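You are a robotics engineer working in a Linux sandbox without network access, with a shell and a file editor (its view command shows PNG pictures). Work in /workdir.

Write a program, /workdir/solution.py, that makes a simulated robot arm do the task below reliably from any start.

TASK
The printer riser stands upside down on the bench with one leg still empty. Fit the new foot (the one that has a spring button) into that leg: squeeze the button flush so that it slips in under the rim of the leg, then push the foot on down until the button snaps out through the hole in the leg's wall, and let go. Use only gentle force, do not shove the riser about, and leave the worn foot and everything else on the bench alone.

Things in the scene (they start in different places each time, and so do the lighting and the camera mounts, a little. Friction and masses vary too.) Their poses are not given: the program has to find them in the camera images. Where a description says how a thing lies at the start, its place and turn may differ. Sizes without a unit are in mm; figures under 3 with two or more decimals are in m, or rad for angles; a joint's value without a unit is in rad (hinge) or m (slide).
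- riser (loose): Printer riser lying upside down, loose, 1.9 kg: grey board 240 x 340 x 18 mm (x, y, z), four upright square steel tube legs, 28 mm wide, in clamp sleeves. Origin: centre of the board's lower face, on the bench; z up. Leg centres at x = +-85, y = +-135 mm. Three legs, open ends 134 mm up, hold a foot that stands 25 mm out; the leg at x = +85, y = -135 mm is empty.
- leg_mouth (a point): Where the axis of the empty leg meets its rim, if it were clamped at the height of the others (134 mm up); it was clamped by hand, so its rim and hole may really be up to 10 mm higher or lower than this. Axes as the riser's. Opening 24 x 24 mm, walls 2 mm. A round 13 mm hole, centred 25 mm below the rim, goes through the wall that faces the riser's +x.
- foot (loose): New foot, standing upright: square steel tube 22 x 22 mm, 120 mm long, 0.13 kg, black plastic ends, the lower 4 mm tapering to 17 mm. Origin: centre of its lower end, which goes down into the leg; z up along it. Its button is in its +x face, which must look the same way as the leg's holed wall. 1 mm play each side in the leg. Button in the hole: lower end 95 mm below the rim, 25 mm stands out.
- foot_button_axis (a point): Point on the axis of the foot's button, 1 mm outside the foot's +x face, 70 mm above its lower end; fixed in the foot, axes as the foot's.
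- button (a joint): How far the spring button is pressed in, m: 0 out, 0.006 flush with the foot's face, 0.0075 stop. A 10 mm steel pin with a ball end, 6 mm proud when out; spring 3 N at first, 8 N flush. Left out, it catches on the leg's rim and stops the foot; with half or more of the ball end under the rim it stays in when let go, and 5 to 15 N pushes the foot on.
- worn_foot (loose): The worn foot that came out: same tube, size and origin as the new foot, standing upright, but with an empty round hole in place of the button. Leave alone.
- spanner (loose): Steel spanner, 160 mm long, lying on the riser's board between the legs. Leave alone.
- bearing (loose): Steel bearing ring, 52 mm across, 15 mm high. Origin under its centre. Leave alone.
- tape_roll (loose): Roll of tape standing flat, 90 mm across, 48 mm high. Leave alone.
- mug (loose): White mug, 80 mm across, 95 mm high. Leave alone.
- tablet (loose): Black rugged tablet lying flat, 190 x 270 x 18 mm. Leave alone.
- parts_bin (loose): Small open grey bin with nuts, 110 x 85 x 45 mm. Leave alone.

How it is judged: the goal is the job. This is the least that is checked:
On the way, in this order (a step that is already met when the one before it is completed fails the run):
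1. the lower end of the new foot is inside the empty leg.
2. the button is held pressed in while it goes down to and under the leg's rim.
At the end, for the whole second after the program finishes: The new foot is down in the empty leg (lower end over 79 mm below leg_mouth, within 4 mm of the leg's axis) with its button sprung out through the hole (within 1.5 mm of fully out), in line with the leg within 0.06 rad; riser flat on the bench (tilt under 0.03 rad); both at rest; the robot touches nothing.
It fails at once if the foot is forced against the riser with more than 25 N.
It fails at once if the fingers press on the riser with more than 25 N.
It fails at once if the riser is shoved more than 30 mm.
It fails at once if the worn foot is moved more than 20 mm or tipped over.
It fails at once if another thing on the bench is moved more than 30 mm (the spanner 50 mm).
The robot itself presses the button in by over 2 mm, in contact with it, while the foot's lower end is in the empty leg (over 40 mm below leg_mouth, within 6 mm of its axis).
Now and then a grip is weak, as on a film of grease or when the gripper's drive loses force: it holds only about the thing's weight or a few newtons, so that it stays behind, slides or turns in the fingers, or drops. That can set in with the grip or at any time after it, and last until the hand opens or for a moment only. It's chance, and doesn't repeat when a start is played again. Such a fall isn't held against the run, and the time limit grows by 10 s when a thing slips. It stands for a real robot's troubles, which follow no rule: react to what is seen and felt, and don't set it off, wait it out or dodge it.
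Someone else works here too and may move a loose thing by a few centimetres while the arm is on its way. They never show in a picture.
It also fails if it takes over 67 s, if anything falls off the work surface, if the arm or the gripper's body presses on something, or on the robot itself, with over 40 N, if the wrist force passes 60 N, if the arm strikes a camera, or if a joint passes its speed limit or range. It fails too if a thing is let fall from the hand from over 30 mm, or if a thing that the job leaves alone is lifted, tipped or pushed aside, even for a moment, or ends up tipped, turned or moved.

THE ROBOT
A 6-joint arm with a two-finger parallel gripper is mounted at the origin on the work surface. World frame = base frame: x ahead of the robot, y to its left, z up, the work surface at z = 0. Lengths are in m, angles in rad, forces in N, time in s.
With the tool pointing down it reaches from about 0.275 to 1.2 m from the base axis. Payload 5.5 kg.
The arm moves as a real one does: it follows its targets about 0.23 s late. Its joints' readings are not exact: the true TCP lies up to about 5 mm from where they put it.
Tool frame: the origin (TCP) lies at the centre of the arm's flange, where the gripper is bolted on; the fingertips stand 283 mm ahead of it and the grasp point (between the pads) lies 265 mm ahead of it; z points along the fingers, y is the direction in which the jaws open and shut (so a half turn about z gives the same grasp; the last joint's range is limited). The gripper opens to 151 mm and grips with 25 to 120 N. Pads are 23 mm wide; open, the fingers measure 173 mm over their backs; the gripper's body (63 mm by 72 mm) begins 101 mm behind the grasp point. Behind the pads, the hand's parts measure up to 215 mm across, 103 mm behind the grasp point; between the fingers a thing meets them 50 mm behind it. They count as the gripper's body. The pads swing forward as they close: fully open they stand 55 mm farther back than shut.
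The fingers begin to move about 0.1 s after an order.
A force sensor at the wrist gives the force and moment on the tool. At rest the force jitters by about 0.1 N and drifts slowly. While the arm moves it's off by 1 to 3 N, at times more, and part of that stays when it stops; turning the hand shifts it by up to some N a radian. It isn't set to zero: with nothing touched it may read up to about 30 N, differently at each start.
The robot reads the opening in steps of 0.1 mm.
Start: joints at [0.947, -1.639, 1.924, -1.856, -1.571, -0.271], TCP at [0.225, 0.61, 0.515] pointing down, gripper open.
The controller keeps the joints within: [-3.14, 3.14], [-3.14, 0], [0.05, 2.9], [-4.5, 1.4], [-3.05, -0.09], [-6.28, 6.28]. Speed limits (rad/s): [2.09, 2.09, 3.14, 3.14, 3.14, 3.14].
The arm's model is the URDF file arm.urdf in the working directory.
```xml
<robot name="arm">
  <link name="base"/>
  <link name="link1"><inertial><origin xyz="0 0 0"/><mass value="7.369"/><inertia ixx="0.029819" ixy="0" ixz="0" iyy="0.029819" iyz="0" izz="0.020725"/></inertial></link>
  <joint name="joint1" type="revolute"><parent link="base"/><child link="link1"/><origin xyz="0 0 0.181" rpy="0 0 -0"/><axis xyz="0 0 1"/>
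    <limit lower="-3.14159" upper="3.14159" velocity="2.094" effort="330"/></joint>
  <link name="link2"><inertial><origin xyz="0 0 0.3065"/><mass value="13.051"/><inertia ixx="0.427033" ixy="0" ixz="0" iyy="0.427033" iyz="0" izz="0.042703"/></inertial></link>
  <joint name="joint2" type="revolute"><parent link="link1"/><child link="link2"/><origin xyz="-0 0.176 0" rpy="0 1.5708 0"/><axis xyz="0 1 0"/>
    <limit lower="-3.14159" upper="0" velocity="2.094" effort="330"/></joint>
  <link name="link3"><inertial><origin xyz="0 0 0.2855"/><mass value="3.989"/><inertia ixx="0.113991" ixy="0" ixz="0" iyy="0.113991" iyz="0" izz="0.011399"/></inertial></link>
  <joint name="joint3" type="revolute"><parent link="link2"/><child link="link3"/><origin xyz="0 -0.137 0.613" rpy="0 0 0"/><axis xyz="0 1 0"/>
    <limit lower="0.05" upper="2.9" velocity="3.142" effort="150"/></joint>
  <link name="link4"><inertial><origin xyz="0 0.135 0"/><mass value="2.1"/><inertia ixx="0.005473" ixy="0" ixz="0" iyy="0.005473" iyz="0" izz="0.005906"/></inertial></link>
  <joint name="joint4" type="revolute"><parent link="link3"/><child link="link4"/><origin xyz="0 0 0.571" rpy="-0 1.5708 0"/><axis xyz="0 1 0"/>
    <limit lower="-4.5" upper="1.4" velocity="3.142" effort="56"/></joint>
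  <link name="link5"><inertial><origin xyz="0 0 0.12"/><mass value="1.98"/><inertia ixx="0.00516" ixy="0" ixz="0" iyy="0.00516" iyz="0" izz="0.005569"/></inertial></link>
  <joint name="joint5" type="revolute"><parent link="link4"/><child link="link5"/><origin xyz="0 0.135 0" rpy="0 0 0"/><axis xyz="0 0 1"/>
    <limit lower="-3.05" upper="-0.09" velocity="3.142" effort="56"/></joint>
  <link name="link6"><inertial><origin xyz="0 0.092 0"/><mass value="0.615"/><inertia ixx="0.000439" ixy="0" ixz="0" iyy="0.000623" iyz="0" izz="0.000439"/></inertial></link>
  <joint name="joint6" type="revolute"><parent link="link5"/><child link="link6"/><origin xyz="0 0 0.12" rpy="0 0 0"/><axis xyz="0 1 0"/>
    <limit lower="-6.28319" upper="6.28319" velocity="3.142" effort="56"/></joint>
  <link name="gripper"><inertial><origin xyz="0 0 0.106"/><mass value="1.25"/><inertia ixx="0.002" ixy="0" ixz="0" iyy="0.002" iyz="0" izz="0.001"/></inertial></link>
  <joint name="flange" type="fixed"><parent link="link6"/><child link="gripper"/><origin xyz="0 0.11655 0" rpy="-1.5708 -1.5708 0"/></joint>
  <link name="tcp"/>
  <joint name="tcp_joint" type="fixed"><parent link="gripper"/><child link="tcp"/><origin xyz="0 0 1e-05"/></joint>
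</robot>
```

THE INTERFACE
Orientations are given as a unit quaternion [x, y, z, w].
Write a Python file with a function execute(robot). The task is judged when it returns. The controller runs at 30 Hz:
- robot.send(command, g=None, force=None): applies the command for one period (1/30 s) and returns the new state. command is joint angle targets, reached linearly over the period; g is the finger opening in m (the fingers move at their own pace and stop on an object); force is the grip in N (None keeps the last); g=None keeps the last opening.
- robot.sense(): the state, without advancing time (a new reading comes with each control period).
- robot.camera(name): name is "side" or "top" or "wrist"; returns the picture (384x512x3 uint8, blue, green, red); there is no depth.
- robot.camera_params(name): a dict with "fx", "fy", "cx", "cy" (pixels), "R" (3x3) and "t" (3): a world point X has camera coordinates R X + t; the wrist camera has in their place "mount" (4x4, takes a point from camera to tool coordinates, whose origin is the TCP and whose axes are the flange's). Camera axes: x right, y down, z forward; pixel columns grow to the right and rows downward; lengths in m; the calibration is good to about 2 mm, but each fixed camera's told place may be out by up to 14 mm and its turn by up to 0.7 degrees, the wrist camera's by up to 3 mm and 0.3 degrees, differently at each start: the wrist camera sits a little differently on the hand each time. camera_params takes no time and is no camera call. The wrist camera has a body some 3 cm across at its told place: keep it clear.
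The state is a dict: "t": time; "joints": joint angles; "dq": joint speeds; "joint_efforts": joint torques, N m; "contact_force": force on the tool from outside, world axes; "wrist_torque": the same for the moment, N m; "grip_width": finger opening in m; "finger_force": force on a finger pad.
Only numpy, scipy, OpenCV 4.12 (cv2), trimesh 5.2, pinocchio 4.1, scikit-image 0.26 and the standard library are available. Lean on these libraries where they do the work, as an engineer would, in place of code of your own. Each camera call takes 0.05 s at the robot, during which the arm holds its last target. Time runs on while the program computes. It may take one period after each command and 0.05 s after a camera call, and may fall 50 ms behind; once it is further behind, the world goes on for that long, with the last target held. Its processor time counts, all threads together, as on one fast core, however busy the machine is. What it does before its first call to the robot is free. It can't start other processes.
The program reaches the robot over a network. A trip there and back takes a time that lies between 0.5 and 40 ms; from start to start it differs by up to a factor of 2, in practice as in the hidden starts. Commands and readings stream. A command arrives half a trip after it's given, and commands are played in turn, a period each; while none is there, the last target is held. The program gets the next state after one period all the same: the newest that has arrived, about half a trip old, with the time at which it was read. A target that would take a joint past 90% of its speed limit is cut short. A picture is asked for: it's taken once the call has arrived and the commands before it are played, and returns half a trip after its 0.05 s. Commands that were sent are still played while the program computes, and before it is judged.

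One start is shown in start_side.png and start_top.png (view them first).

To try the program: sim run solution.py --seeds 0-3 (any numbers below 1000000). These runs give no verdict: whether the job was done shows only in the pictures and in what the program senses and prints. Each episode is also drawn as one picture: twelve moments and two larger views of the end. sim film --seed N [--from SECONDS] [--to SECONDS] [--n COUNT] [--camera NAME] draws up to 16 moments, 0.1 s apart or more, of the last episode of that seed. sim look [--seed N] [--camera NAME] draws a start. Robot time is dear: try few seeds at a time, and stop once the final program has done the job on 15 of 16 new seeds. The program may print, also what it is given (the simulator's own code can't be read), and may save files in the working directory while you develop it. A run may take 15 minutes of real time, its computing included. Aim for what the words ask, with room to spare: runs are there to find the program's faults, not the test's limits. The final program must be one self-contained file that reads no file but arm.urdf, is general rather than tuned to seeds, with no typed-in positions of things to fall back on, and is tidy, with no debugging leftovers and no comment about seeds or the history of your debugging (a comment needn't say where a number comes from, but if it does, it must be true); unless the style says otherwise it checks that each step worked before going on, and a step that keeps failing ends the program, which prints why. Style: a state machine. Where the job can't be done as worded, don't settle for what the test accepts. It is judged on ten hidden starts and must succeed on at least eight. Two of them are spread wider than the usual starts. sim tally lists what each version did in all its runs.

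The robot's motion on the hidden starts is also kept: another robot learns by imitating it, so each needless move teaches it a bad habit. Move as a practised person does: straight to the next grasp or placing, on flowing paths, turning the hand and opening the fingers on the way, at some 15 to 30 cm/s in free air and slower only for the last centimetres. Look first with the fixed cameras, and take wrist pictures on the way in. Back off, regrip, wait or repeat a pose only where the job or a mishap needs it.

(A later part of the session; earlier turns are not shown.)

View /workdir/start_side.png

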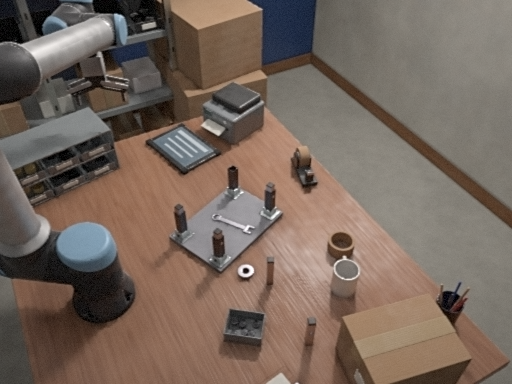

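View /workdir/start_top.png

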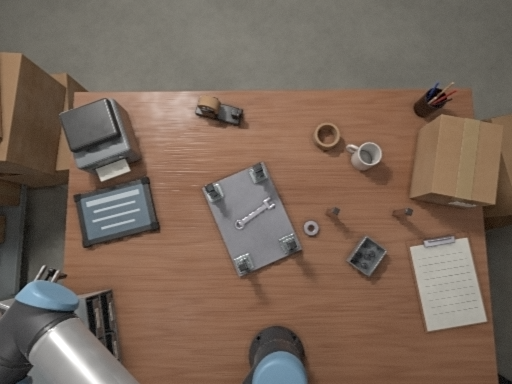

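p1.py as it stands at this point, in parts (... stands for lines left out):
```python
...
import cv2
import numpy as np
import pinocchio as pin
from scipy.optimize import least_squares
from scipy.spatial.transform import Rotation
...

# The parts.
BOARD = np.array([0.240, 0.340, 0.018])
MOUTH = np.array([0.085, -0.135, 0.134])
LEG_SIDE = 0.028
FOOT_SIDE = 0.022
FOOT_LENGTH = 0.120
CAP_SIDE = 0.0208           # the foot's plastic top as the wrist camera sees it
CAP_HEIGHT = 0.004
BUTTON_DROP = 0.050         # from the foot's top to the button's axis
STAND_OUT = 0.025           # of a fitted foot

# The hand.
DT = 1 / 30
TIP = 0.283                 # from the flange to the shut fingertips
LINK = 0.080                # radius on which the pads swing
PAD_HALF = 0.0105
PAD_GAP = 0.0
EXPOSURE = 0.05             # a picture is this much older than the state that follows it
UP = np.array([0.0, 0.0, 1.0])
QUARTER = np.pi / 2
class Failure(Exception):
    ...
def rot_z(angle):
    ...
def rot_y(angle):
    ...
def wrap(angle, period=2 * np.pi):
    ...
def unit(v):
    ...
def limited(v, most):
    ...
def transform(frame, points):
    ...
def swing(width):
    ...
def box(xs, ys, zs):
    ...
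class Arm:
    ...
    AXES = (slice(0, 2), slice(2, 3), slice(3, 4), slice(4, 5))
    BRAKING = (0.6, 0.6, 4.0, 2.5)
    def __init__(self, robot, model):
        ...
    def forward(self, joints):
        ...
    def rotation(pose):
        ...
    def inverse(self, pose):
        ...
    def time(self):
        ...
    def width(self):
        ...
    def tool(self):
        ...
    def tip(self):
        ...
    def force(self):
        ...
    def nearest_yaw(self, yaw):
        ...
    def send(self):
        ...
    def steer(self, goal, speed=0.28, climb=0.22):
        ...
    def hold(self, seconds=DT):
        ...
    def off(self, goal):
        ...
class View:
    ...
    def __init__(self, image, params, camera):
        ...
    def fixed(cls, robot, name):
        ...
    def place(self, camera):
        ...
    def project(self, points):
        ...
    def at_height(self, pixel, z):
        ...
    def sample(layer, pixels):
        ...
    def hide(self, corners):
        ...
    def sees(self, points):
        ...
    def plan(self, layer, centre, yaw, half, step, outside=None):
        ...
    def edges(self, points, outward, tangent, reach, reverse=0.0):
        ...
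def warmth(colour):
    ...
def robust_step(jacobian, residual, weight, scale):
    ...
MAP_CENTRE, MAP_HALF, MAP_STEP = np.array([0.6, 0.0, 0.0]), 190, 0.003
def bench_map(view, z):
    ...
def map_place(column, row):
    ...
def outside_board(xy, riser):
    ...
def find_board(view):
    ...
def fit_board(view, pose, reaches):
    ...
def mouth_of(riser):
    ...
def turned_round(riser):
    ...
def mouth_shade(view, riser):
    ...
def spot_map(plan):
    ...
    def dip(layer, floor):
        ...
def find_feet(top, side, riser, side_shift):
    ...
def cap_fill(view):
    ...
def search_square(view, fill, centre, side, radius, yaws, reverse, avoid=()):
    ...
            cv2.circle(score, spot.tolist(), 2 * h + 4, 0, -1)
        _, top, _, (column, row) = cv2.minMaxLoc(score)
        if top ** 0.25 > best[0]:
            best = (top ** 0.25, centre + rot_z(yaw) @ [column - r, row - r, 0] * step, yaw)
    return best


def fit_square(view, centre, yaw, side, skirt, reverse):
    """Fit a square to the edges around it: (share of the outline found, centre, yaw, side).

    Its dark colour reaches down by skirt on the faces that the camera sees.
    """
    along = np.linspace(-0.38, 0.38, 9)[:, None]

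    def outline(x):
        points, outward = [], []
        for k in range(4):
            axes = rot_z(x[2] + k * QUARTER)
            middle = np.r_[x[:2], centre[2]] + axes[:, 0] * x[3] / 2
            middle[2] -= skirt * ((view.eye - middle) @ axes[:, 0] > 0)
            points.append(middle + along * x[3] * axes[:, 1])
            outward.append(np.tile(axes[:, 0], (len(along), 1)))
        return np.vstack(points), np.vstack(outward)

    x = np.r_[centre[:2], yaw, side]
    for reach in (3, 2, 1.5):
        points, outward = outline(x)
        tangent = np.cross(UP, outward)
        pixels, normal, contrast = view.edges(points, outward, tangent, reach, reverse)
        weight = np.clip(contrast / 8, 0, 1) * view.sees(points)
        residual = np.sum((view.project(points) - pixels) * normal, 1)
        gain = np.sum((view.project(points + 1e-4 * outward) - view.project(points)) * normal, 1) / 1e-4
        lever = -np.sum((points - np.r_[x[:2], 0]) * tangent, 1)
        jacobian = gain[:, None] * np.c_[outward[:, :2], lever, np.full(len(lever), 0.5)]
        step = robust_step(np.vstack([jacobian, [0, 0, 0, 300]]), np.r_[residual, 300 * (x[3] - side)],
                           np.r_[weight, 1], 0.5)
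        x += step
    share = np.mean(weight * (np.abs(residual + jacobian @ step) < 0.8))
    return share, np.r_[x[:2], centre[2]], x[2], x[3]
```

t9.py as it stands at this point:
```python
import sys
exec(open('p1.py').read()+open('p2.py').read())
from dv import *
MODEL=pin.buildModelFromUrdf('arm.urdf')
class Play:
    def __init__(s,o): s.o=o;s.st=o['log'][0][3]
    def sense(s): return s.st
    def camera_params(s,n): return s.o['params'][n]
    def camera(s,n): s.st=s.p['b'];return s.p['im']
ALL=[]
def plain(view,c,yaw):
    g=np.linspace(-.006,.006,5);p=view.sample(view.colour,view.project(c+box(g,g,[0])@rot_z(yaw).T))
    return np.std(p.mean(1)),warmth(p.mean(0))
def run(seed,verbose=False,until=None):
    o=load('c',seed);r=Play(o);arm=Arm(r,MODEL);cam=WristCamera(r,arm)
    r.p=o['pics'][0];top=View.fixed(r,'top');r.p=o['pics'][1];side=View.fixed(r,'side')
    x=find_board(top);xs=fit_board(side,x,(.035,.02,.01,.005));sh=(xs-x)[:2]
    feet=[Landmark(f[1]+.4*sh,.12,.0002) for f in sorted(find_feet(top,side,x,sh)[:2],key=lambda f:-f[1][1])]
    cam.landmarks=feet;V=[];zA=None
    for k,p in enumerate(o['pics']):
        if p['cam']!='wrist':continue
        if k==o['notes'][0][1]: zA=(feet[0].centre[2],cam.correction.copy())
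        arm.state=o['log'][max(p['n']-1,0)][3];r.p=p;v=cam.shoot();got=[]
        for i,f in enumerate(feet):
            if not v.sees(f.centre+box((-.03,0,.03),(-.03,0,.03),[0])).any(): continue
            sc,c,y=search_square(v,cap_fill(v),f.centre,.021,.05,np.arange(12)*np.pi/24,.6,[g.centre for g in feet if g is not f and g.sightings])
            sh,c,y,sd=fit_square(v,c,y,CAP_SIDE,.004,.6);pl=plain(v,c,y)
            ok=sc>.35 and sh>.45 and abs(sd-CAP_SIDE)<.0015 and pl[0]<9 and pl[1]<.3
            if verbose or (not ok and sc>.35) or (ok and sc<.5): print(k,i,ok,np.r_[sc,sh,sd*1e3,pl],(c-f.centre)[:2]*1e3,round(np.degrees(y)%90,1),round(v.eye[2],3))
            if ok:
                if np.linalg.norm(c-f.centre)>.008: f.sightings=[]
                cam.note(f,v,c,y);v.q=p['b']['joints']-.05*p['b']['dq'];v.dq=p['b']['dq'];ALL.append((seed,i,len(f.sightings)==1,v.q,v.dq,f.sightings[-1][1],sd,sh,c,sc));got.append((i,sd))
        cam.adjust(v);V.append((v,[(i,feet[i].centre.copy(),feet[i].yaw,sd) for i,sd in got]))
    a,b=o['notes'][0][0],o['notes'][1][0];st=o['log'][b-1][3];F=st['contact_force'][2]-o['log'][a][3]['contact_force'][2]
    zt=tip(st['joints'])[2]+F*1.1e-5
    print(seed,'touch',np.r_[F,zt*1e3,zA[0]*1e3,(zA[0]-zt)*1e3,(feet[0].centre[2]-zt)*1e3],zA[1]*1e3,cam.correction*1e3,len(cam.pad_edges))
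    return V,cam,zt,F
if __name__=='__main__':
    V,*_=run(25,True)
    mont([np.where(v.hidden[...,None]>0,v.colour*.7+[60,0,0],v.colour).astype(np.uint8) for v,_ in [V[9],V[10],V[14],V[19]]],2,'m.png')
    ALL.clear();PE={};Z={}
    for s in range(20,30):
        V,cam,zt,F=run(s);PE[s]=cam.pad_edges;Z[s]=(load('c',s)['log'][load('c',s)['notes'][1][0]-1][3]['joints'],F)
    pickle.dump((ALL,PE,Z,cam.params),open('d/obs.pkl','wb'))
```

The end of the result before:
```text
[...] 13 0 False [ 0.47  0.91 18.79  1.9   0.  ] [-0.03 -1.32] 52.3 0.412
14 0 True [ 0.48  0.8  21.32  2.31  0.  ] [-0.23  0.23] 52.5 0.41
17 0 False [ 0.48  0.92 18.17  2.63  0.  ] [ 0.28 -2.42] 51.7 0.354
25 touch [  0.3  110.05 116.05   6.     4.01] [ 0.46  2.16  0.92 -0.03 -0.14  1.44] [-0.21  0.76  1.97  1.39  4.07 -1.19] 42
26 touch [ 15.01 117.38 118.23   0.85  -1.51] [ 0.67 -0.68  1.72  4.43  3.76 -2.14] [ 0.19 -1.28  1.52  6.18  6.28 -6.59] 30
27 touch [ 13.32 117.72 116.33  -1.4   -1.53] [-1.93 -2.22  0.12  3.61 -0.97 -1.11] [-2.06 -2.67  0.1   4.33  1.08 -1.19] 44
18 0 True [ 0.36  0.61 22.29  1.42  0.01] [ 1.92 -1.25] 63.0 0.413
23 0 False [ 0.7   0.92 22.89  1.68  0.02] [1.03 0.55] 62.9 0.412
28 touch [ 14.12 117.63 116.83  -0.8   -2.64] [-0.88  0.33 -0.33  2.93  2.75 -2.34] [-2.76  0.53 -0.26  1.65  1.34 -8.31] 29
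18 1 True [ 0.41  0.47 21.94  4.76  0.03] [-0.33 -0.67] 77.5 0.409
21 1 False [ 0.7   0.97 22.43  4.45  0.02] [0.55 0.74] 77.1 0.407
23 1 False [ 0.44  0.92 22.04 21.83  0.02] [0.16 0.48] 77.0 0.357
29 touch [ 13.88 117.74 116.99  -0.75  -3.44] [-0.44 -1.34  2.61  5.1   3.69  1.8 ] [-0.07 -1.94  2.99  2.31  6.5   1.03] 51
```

```bash
cd /workdir; cat > t10.py <<'E'
from t9 import *
T=[]
for s,ks in {25:[10,13,17,16],22:[9,21,25],20:[19,27],21:[9,19,22],28:[23],29:[21,23],23:[16]}.items():
    V,cam,_,_=run(s)
    for k in ks:
        v=V[k-2][0];i={(25,16):1,(20,19):1,(20,27):1,(21,22):1,(29,21):1,(29,23):1,(23,16):1}.get((s,k),0);f=cam.landmarks[i]
        u=v.project(f.centre).round();r=30;S=8
        t=cv2.resize(cv2.getRectSubPix(v.colour,(2*r+1,2*r+1),tuple(u)),None,fx=S,fy=S,interpolation=cv2.INTER_CUBIC).clip(0,255).astype(np.uint8)
        for P in v.project(f.centre+box((-.0104,.0104),(-.0104,.0104),(0,-.004))@rot_z(f.yaw).T): cv2.circle(t,tuple(((P-u+r+.5)*S).astype(int)),2,(0,255,0),-1)
        T.append(t)
mont(T,4,'m.png')
E
python3 t10.py >/dev/null
```

View /workdir/m.png

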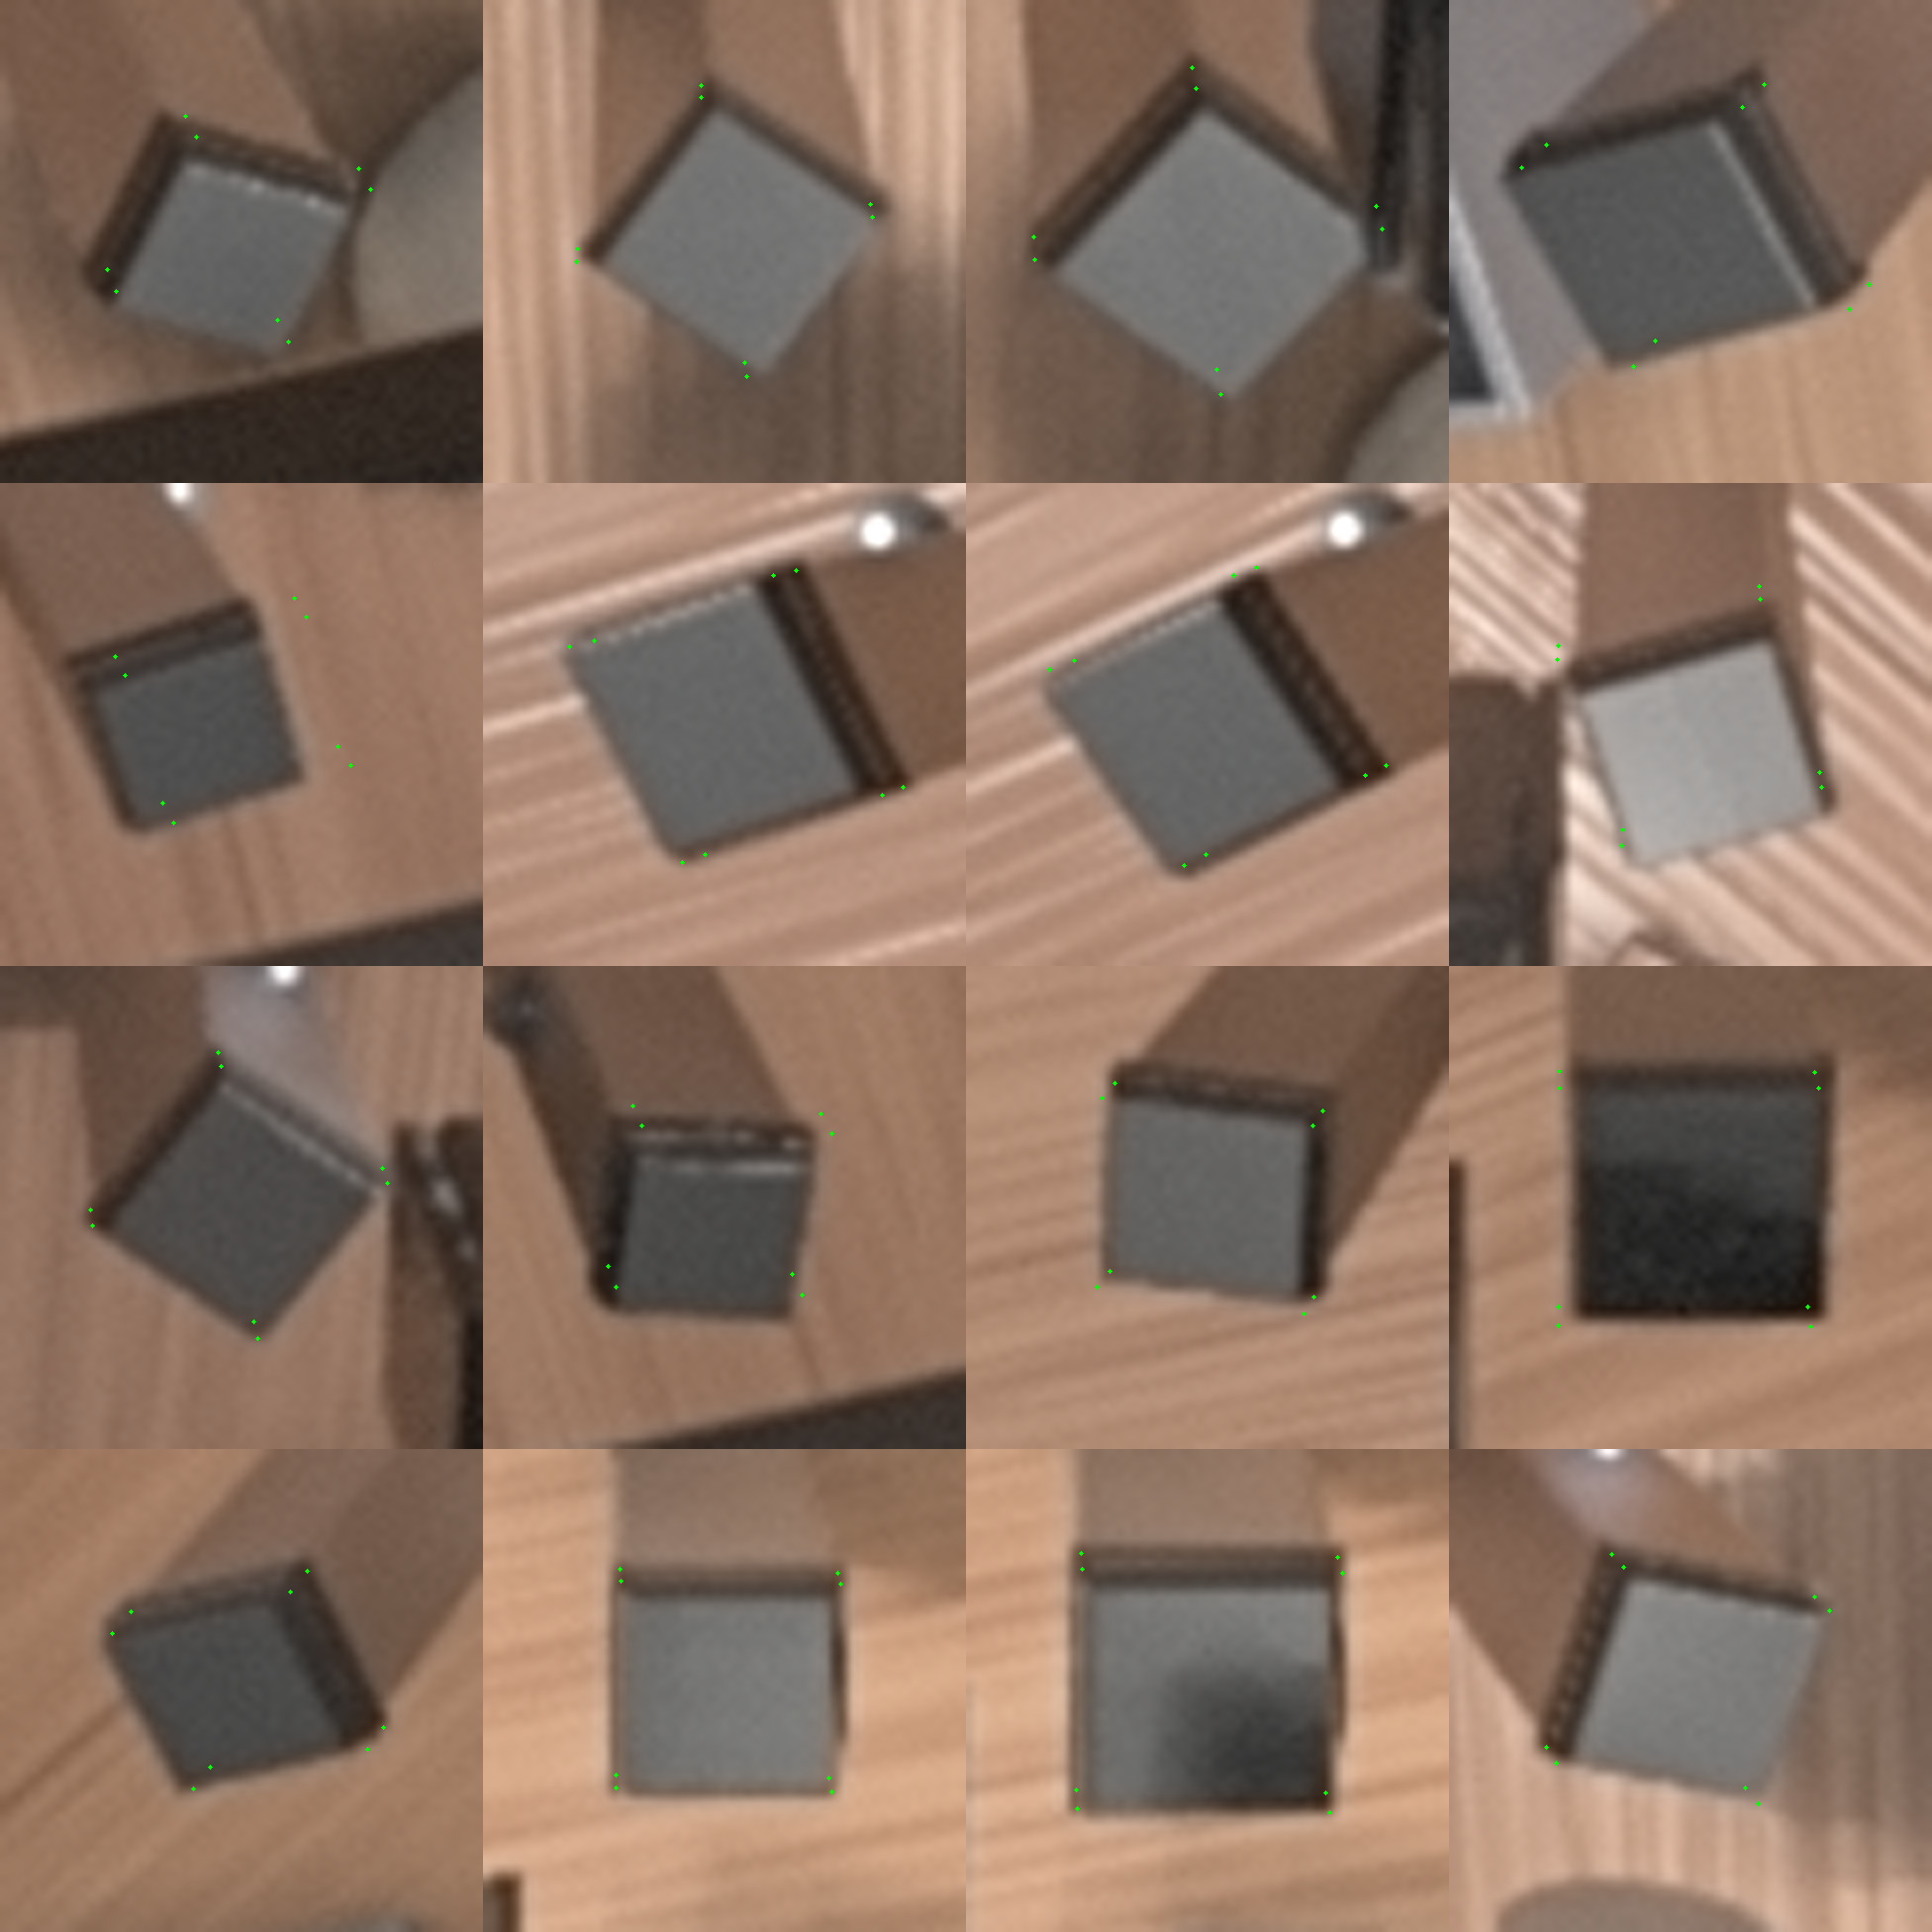

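```bash
cd /workdir; python3 - <<'E'
s=open('p1.py').read()
a=s.index('def fit_square')
s=s[:a]+'''def fit_square(view, centre, yaw, profile, reverse):
    """Fit a level square's outline to the edges near it: (share of it found, centre, yaw).

    profile lists (half width, depth) down the dark part; its outermost step forms the outline.
    """
    along = np.linspace(-0.75, 0.75, 9)[:, None] * profile[0][0]
    for reach in (3, 2, 1.5):
        sides = [rot_z(yaw + k * QUARTER) for k in range(4)]
        points, faces_us = [], []
        for side in sides:
            sight = view.eye - centre - side[:, 0] * profile[0][0]
            slope = sight @ side[:, 0] / sight[2]
            half, depth = max(profile, key=lambda step: step[0] + step[1] * slope)
            points.append(centre + half * side[:, 0] - depth * UP + along * side[:, 1])
            faces_us.append(slope > 0.1)
        points = np.vstack(points)
        outward = np.repeat([side[:, 0] for side in sides], len(along), axis=0)
        tangent = np.cross(UP, outward)
        either = np.repeat(np.where(faces_us, 0, reverse), len(along))[:, None]
        pixels, normal, contrast = view.edges(points, outward, tangent, reach, either)
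        weight = np.clip(contrast / 8, 0, 1) * view.sees(points)
        residual = np.sum((view.project(points) - pixels) * normal, 1)
        gain = np.sum((view.project(points + 1e-4 * outward) - view.project(points)) * normal, 1) / 1e-4
        jacobian = gain[:, None] * np.c_[outward[:, :2], -np.sum((points - centre) * tangent, 1)]
        step = robust_step(np.vstack([jacobian, np.diag([100, 100, 3])]), np.r_[residual, 0, 0, 0],
                           np.r_[weight, 1, 1, 1], 0.7)
        centre, yaw = centre + [*step[:2], 0], yaw + step[2]
    return np.mean(weight / (1 + (residual + jacobian @ step) ** 4)), centre, yaw
'''
s=s.replace('''CAP_SIDE = 0.0208           # the foot's plastic top as the wrist camera sees it
CAP_HEIGHT = 0.004
''','''CAP_PROFILE = ((0.0100, 0.0), (0.011, 0.002), (0.011, 0.006))     # (half width, depth)
''')
open('p1.py','w').write(s)
s=open('t9.py').read()
s=s.replace("sh,c,y,sd=fit_square(v,c,y,CAP_SIDE,.004,.6)","sh,c,y=fit_square(v,c,y,CAP_PROFILE,.8);sd=.02").replace(" and abs(sd-CAP_SIDE)<.0015 and pl[0]<9 and pl[1]<.3","")
open('t9.py','w').write(s)
E
cat > t11.py <<'E'
from t9 import *
import itertools
D=[]
for s in range(20,30):
    V,cam,_,_=run(s)
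    D+=[(v,c,y) for v,g in V for i,c,y,_ in g]
print(len(D))
R=[]
for h0,h1,d1,d2 in itertools.product([.0097,.010,.0103],[.0106,.011],[.002,.004],[.005,.006,.007,.008]):
    R.append((np.mean([fit_square(v,c,y,((h0,0),(h1,d1),(h1,d2)),.8)[0] for v,c,y in D[::2]]),h0,h1,d1,d2))
for r in sorted(R)[::-1][:10]:print(r)
E
python3 t11.py | tail -50
```

```text
19 1 False [ 0.84  0.45 20.    3.06  0.02] [-2.8   2.62] 65.6 0.41
24 1 False [ 0.81  0.44 20.    2.34  0.02] [-0.71 -0.26] 60.2 0.41
21 touch [ 13.75 117.57 118.27   0.7   -1.18] [-2.25 -0.65  1.86  1.86 -0.07 -2.45] [-1.46 -1.91  2.45 -2.37  5.25 -7.29] 32
23 0 True [ 0.43  0.56 20.    1.43  0.  ] [-0.05 -0.88] 1.4 0.38
22 touch [ 13.35 117.88 117.83  -0.05  -2.1 ] [-0.56 -0.7   0.19  3.8  -0.31  0.71] [-0.29 -1.71  0.62  1.4   4.01 -1.48] 46
13 1 True [ 0.35  0.55 20.    5.13  0.06] [-0.58  1.17] 69.6 0.377
14 1 False [ 0.37  0.26 20.    5.64  0.05] [ 4.23 -1.95] 81.1 0.356
15 1 False [ 0.36  0.42 20.    8.09  0.03] [0.45 0.06] 66.6 0.354
17 0 False [ 0.7   0.4  20.    7.35  0.02] [ 5.93 -0.11] 80.7 0.41
23 touch [ 14.22 117.64 118.31   0.67   0.5 ] [ 0.03 -0.16  2.23  2.01 -0.86 -3.96] [-0.92 -1.89  3.05  4.65  4.89 -5.76] 32
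14 1 False [ 0.36  0.34 20.    6.84  0.04] [-27.71  31.6 ] 77.9 0.357
22 0 False [ 0.37  0.44 20.    1.85  0.02] [-0.91  0.11] 44.3 0.411
24 0 True [ 0.37  0.5  20.    3.5   0.01] [0.96 0.79] 42.7 0.412
24 touch [ 13.2  117.35 115.51  -1.84   0.39] [-3.18  0.91  0.2  -0.21  4.75 -2.44] [-3.61  0.08  0.04  1.73  8.48 -5.7 ] 26
10 0 True [ 0.47  0.87 20.    3.15  0.  ] [-4.42 -6.13] 51.5 0.413
11 0 True [ 0.47  0.65 20.    2.61  0.  ] [ 2.14 -1.2 ] 52.7 0.412
13 0 True [ 0.47  0.7  20.    2.17  0.  ] [0.08 0.68] 52.8 0.413
14 0 True [ 0.48  0.64 20.    2.34  0.  ] [-0.06 -0.19] 51.3 0.41
17 0 True [ 0.49  0.69 20.    1.78  0.  ] [-0.13  0.06] 52.0 0.353
25 touch [  0.3  110.05 115.97   5.92   5.19] [-0.09  1.57  1.67  0.92  0.99  1.  ] [-0.23  0.65  2.01  1.28  4.51 -1.13] 40
12 1 False [ 0.35  0.29 20.    6.12  0.02] [0.88 4.18] 16.1 0.411
18 0 False [ 0.79  0.42 20.    3.09  0.02] [ 0.23 -0.97] 31.0 0.41
26 touch [ 15.01 117.38 119.03   1.64  -0.56] [ 0.7  -0.54  1.71  4.34  3.14 -2.12] [ 0.35 -1.08  1.58  5.44  5.44 -5.95] 30
11 0 False [ 0.85  0.4  20.    1.32  0.01] [ 0.95 -0.58] 32.2 0.412
12 0 False [ 0.85  0.31 20.    1.6   0.  ] [ 1.72 -0.09] 25.0 0.412
21 1 False [ 0.74  0.44 20.    1.69  0.01] [-0.22  0.56] 88.6 0.38
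27 touch [ 13.32 117.72 116.81  -0.92  -0.07] [-1.97 -2.25  0.13  3.72 -0.8  -1.08] [-2.11 -3.08  0.16  4.47  2.96 -1.38] 46
18 0 False [ 0.36  0.4  20.    4.94  0.03] [ 0.64 -3.55] 64.5 0.413
28 touch [ 14.12 117.63 117.88   0.25  -0.61] [-2.72  0.77 -0.25  0.92  0.85 -3.22] [-2.52  0.45 -0.17  0.36  1.93 -7.59] 30
9 0 False [ 0.61  0.35 20.    2.26  0.03] [-3.38 -2.89] 36.3 0.42
11 0 False [ 0.71  0.43 20.    1.74  0.02] [ 0.46 -0.53] 33.4 0.41
14 0 False [ 0.67  0.44 20.    2.23  0.02] [-0.35  0.1 ] 37.6 0.407
18 1 True [ 0.41  0.5  20.    4.81  0.03] [-0.38 -0.66] 77.5 0.408
19 0 False [ 0.77  0.4  20.    3.57  0.02] [ 1.1  -3.55] 28.4 0.41
19 1 False [ 0.73  0.4  20.    2.06  0.02] [-1.61 -2.39] 74.1 0.41
23 0 False [ 0.88  0.44 20.    1.72  0.02] [-1.52 -0.5 ] 34.6 0.357
23 1 True [ 0.41  0.93 20.   22.31  0.02] [0.06 0.27] 76.8 0.357
25 0 False [ 0.82  0.33 20.    1.74  0.02] [ 1.41 -1.67] 33.7 0.409
29 touch [ 13.88 117.74 118.12   0.37  -2.16] [-0.1  -0.83  2.73  3.28  1.39  2.25] [-0.02 -1.73  3.03  1.97  5.59  1.13] 52
240
(np.float64(0.7762903107098111), 0.0097, 0.0106, 0.004, 0.007)
(np.float64(0.772386194649713), 0.0097, 0.0106, 0.002, 0.007)
(np.float64(0.7645899631862717), 0.0097, 0.0106, 0.004, 0.008)
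(np.float64(0.7612334091164221), 0.0097, 0.0106, 0.002, 0.008)
(np.float64(0.7587642942129806), 0.01, 0.0106, 0.002, 0.006)
(np.float64(0.7574994350343285), 0.01, 0.0106, 0.004, 0.006)
(np.float64(0.7551026146348739), 0.0103, 0.0106, 0.004, 0.006)
(np.float64(0.7540333301486756), 0.0103, 0.0106, 0.002, 0.006)
(np.float64(0.7537983531620572), 0.01, 0.0106, 0.002, 0.007)
(np.float64(0.7535601024486056), 0.0103, 0.0106, 0.002, 0.007)
```

```bash
cd /workdir; sed -i 's/^CAP_PROFILE = .*/CAP_PROFILE = ((0.0098, 0.0), (0.0106, 0.003), (0.0106, 0.007))     # (half width, depth)/' p1.py
cat > t10.py <<'E'
import t9
from t9 import *
T=[];fs=t9.fit_square
def f2(v,c,y,p,r):
    sh,cc,yy=fs(v,c,y,p,r)
    if sh<.6 and plain(v,c,y)[0]<3.5 and plain(v,c,y)[1]<.05:
        u=v.project(c).round();r=30;S=6
        t=cv2.resize(cv2.getRectSubPix(v.colour,(2*r+1,2*r+1),tuple(u)),None,fx=S,fy=S,interpolation=cv2.INTER_CUBIC).clip(0,255).astype(np.uint8)
        for C,Y,col in((c,y,(0,0,255)),(cc,yy,(0,255,0))):
          for P in v.project(C+box((-.0104,.0104),(-.0104,.0104),(0,-.007))@rot_z(Y).T): cv2.circle(t,tuple(((P-u+r+.5)*S).astype(int)),2,col,-1)
        T.append(t)
    return sh,cc,yy
t9.fit_square=f2
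for s in range(20,30): run(s)
print(len(T));mont(T[:25],5,'m.png')
E
python3 t10.py | tail -1
```

View /workdir/m.png

```text
22
```

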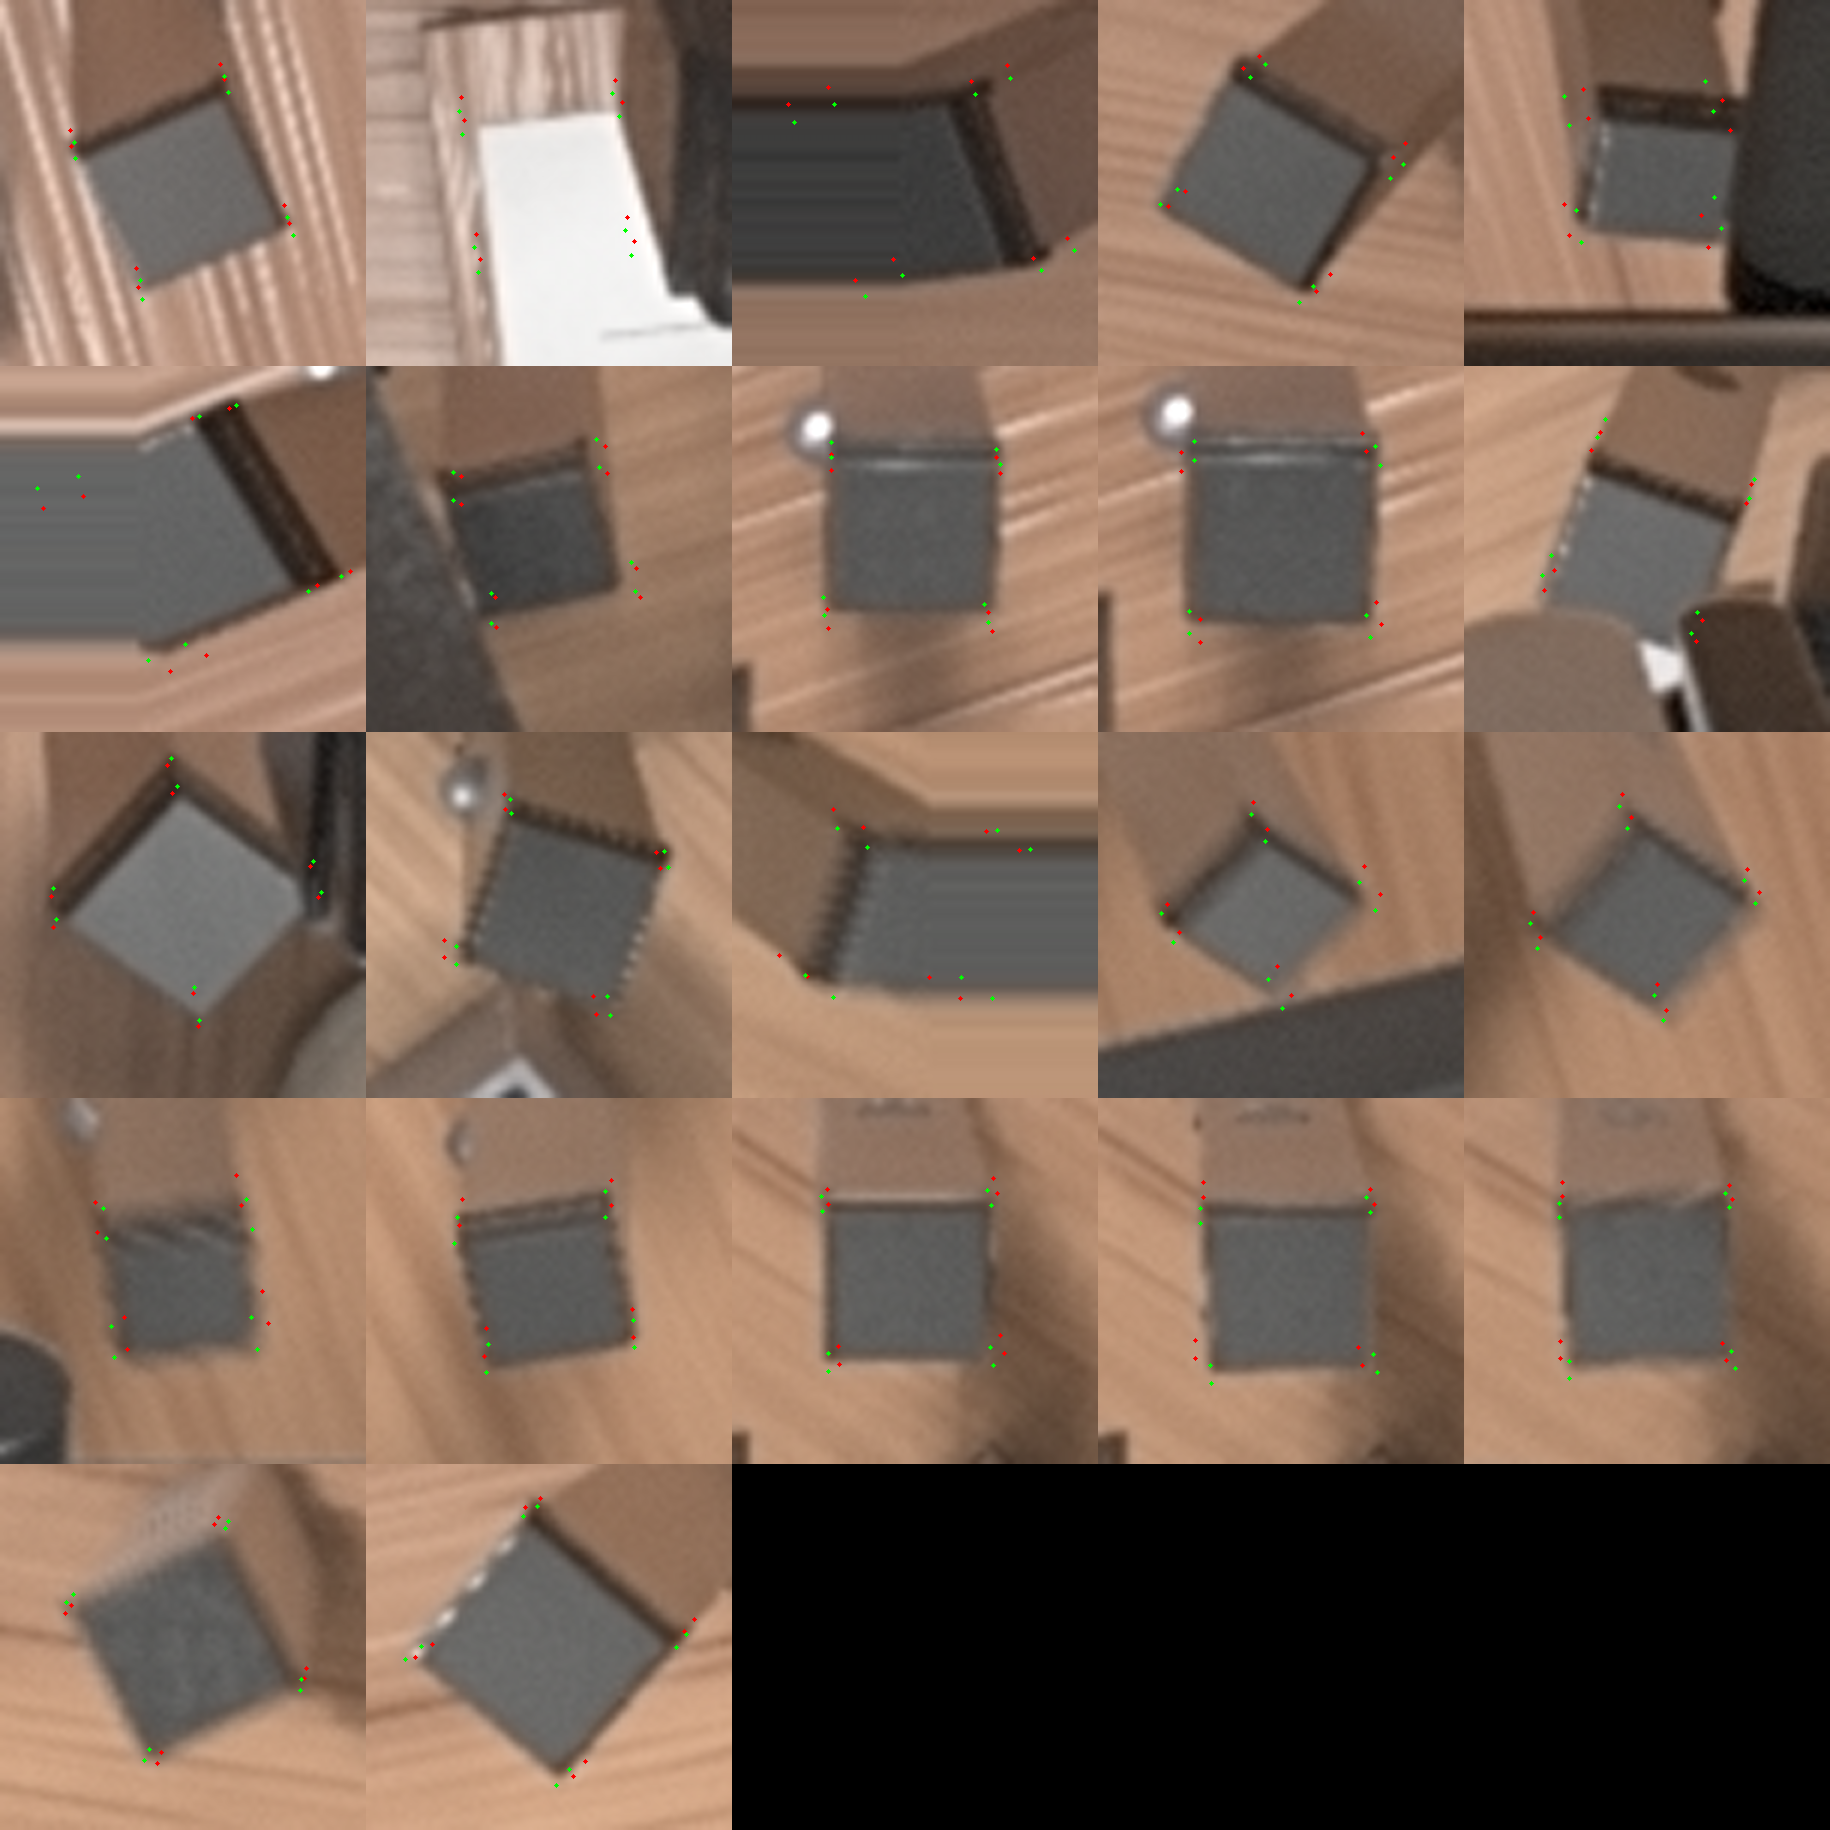

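```bash
cd /workdir; cat > t12.py <<'E'
from t9 import *
def blocked(view,pts,c,yaw):
    R=rot_z(yaw);p=(pts-c)@R;d=(view.eye-c)@R-p
    lo=(np.array([-.0115,-.0115,-.12])-p)/d;hi=(np.array([.0115,.0115,0])-p)/d
    return np.maximum(np.minimum(lo,hi).max(-1),0)<np.maximum(lo,hi).min(-1)
D=[];T=[]
for s in range(20,30):
    V,cam,_,_=run(s)
    for i in (0,1):
        ys=cam.landmarks[i].yaw;row=[]
        for k,(v,g) in enumerate(V):
          for j,c,y,_ in g:
            if j!=i: continue
            y=ys+wrap(y-ys,QUARTER)
            r=[fit_square(v,c,y,((.0098,0),(.0106,.003),(.0106,d)),.8) for d in (.003,.007)]
            c=max(r,key=lambda a:a[0])[1]
            D.append((s,i,k,v.colour.astype(np.uint8),v.hidden>0,v.matrix,v.eye,c,y,r[0][0],r[1][0]))
            row.append(r[1][0]-r[0][0])
        print('F',s,i,np.round(np.mean(row),2),np.array(row))
        E=[d for d in D if d[:2]==(s,i)]
        for n in np.linspace(0,len(E)-1,6).astype(int):
            d=E[n];v=V[d[2]][0];u=v.project(d[7]-.04*UP).round();r=38
            T.append(cv2.resize(cv2.getRectSubPix(d[3],(2*r+1,2*r+1),tuple(u)),None,fx=2,fy=2,interpolation=cv2.INTER_CUBIC))
            for f in range(4):
                B=d[7]-.05*UP+.024*rot_z(d[8]+f*QUARTER)[:,0]
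                cv2.putText(T[-1],str(f),tuple(((v.project(B)-u+r)*2+[-3,3]).astype(int)),0,.35,(0,255,0))
pickle.dump(D,open('d/ball.pkl','wb'));mont(T,12,'m.png')
E
python3 t12.py | grep '^F'
```

View /workdir/m.png

```text
F 20 0 0.06 [-0.01  0.19 -0.11 -0.12  0.16 -0.02  0.3  -0.05  0.09  0.4   0.15  0.08 -0.06 -0.16]
F 20 1 0.01 [ 0.04 -0.22  0.02  0.27 -0.04]
F 21 0 -0.05 [ 0.06  0.07  0.03 -0.1  -0.14 -0.12 -0.03  0.02  0.07  0.02  0.13 -0.14 -0.29 -0.22 -0.07]
F 21 1 0.06 [ 0.22  0.03 -0.09  0.17  0.12  0.01  0.13 -0.1 ]
F 22 0 0.02 [ 0.15  0.19  0.15 -0.02 -0.19  0.02 -0.04 -0.12 -0.02 -0.02 -0.01 -0.04  0.03  0.04  0.1   0.02  0.06]
F 22 1 0.1 [ 0.11  0.2   0.18  0.04  0.06 -0.09  0.07  0.1   0.21  0.12]
F 23 0 0.08 [ 0.08  0.15  0.04 -0.06  0.16  0.11  0.08  0.05  0.23  0.25 -0.22]
F 23 1 0.01 [-0.01  0.15 -0.   -0.09 -0.13  0.18  0.09  0.02  0.12  0.01 -0.12 -0.26 -0.11 -0.11  0.28  0.09]
F 24 0 0.07 [ 0.14 -0.16 -0.08 -0.09  0.18  0.12  0.06 -0.03  0.04  0.14  0.1   0.04  0.17  0.32]
F 24 1 0.13 [ 0.12 -0.1   0.09  0.31 -0.09  0.2   0.16  0.27  0.19  0.15  0.13]
F 25 0 0.12 [ 0.21  0.32  0.22  0.26  0.21  0.3  -0.1   0.03 -0.04 -0.02 -0.03]
F 25 1 0.07 [ 0.07  0.14 -0.02  0.26  0.22  0.04  0.03 -0.    0.02  0.09  0.12 -0.11  0.16  0.06  0.04]
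F 26 0 0.01 [-0.   -0.21  0.19 -0.07  0.07 -0.07  0.09  0.02  0.03 -0.08 -0.07  0.12  0.25  0.02 -0.13 -0.02]
F 26 1 0.02 [ 0.16 -0.06 -0.07 -0.14 -0.21  0.19  0.06  0.25  0.08 -0.01]
F 27 0 -0.01 [ 0.2  -0.21 -0.07  0.04 -0.09  0.15  0.06 -0.12  0.04 -0.08 -0.01]
F 27 1 -0.0 [-0.14 -0.03  0.08  0.17  0.14  0.14 -0.01 -0.26  0.25 -0.01 -0.13 -0.08  0.03 -0.07 -0.06  0.03 -0.13]
F 28 0 0.09 [ 0.4  -0.03  0.18  0.05  0.05  0.17  0.17  0.15  0.02 -0.14 -0.01]
F 28 1 0.06 [ 0.06 -0.09  0.25 -0.13  0.06  0.08  0.16  0.17  0.02]
F 29 0 -0.03 [-0.03 -0.22 -0.06 -0.08 -0.19 -0.16 -0.06  0.17 -0.03 -0.01  0.02 -0.01  0.14  0.12 -0.1 ]
F 29 1 0.12 [-0.    0.03  0.37  0.56  0.52  0.21  0.    0.    0.27 -0.02 -0.16 -0.1  -0.04 -0.    0.09  0.28  0.04]
```

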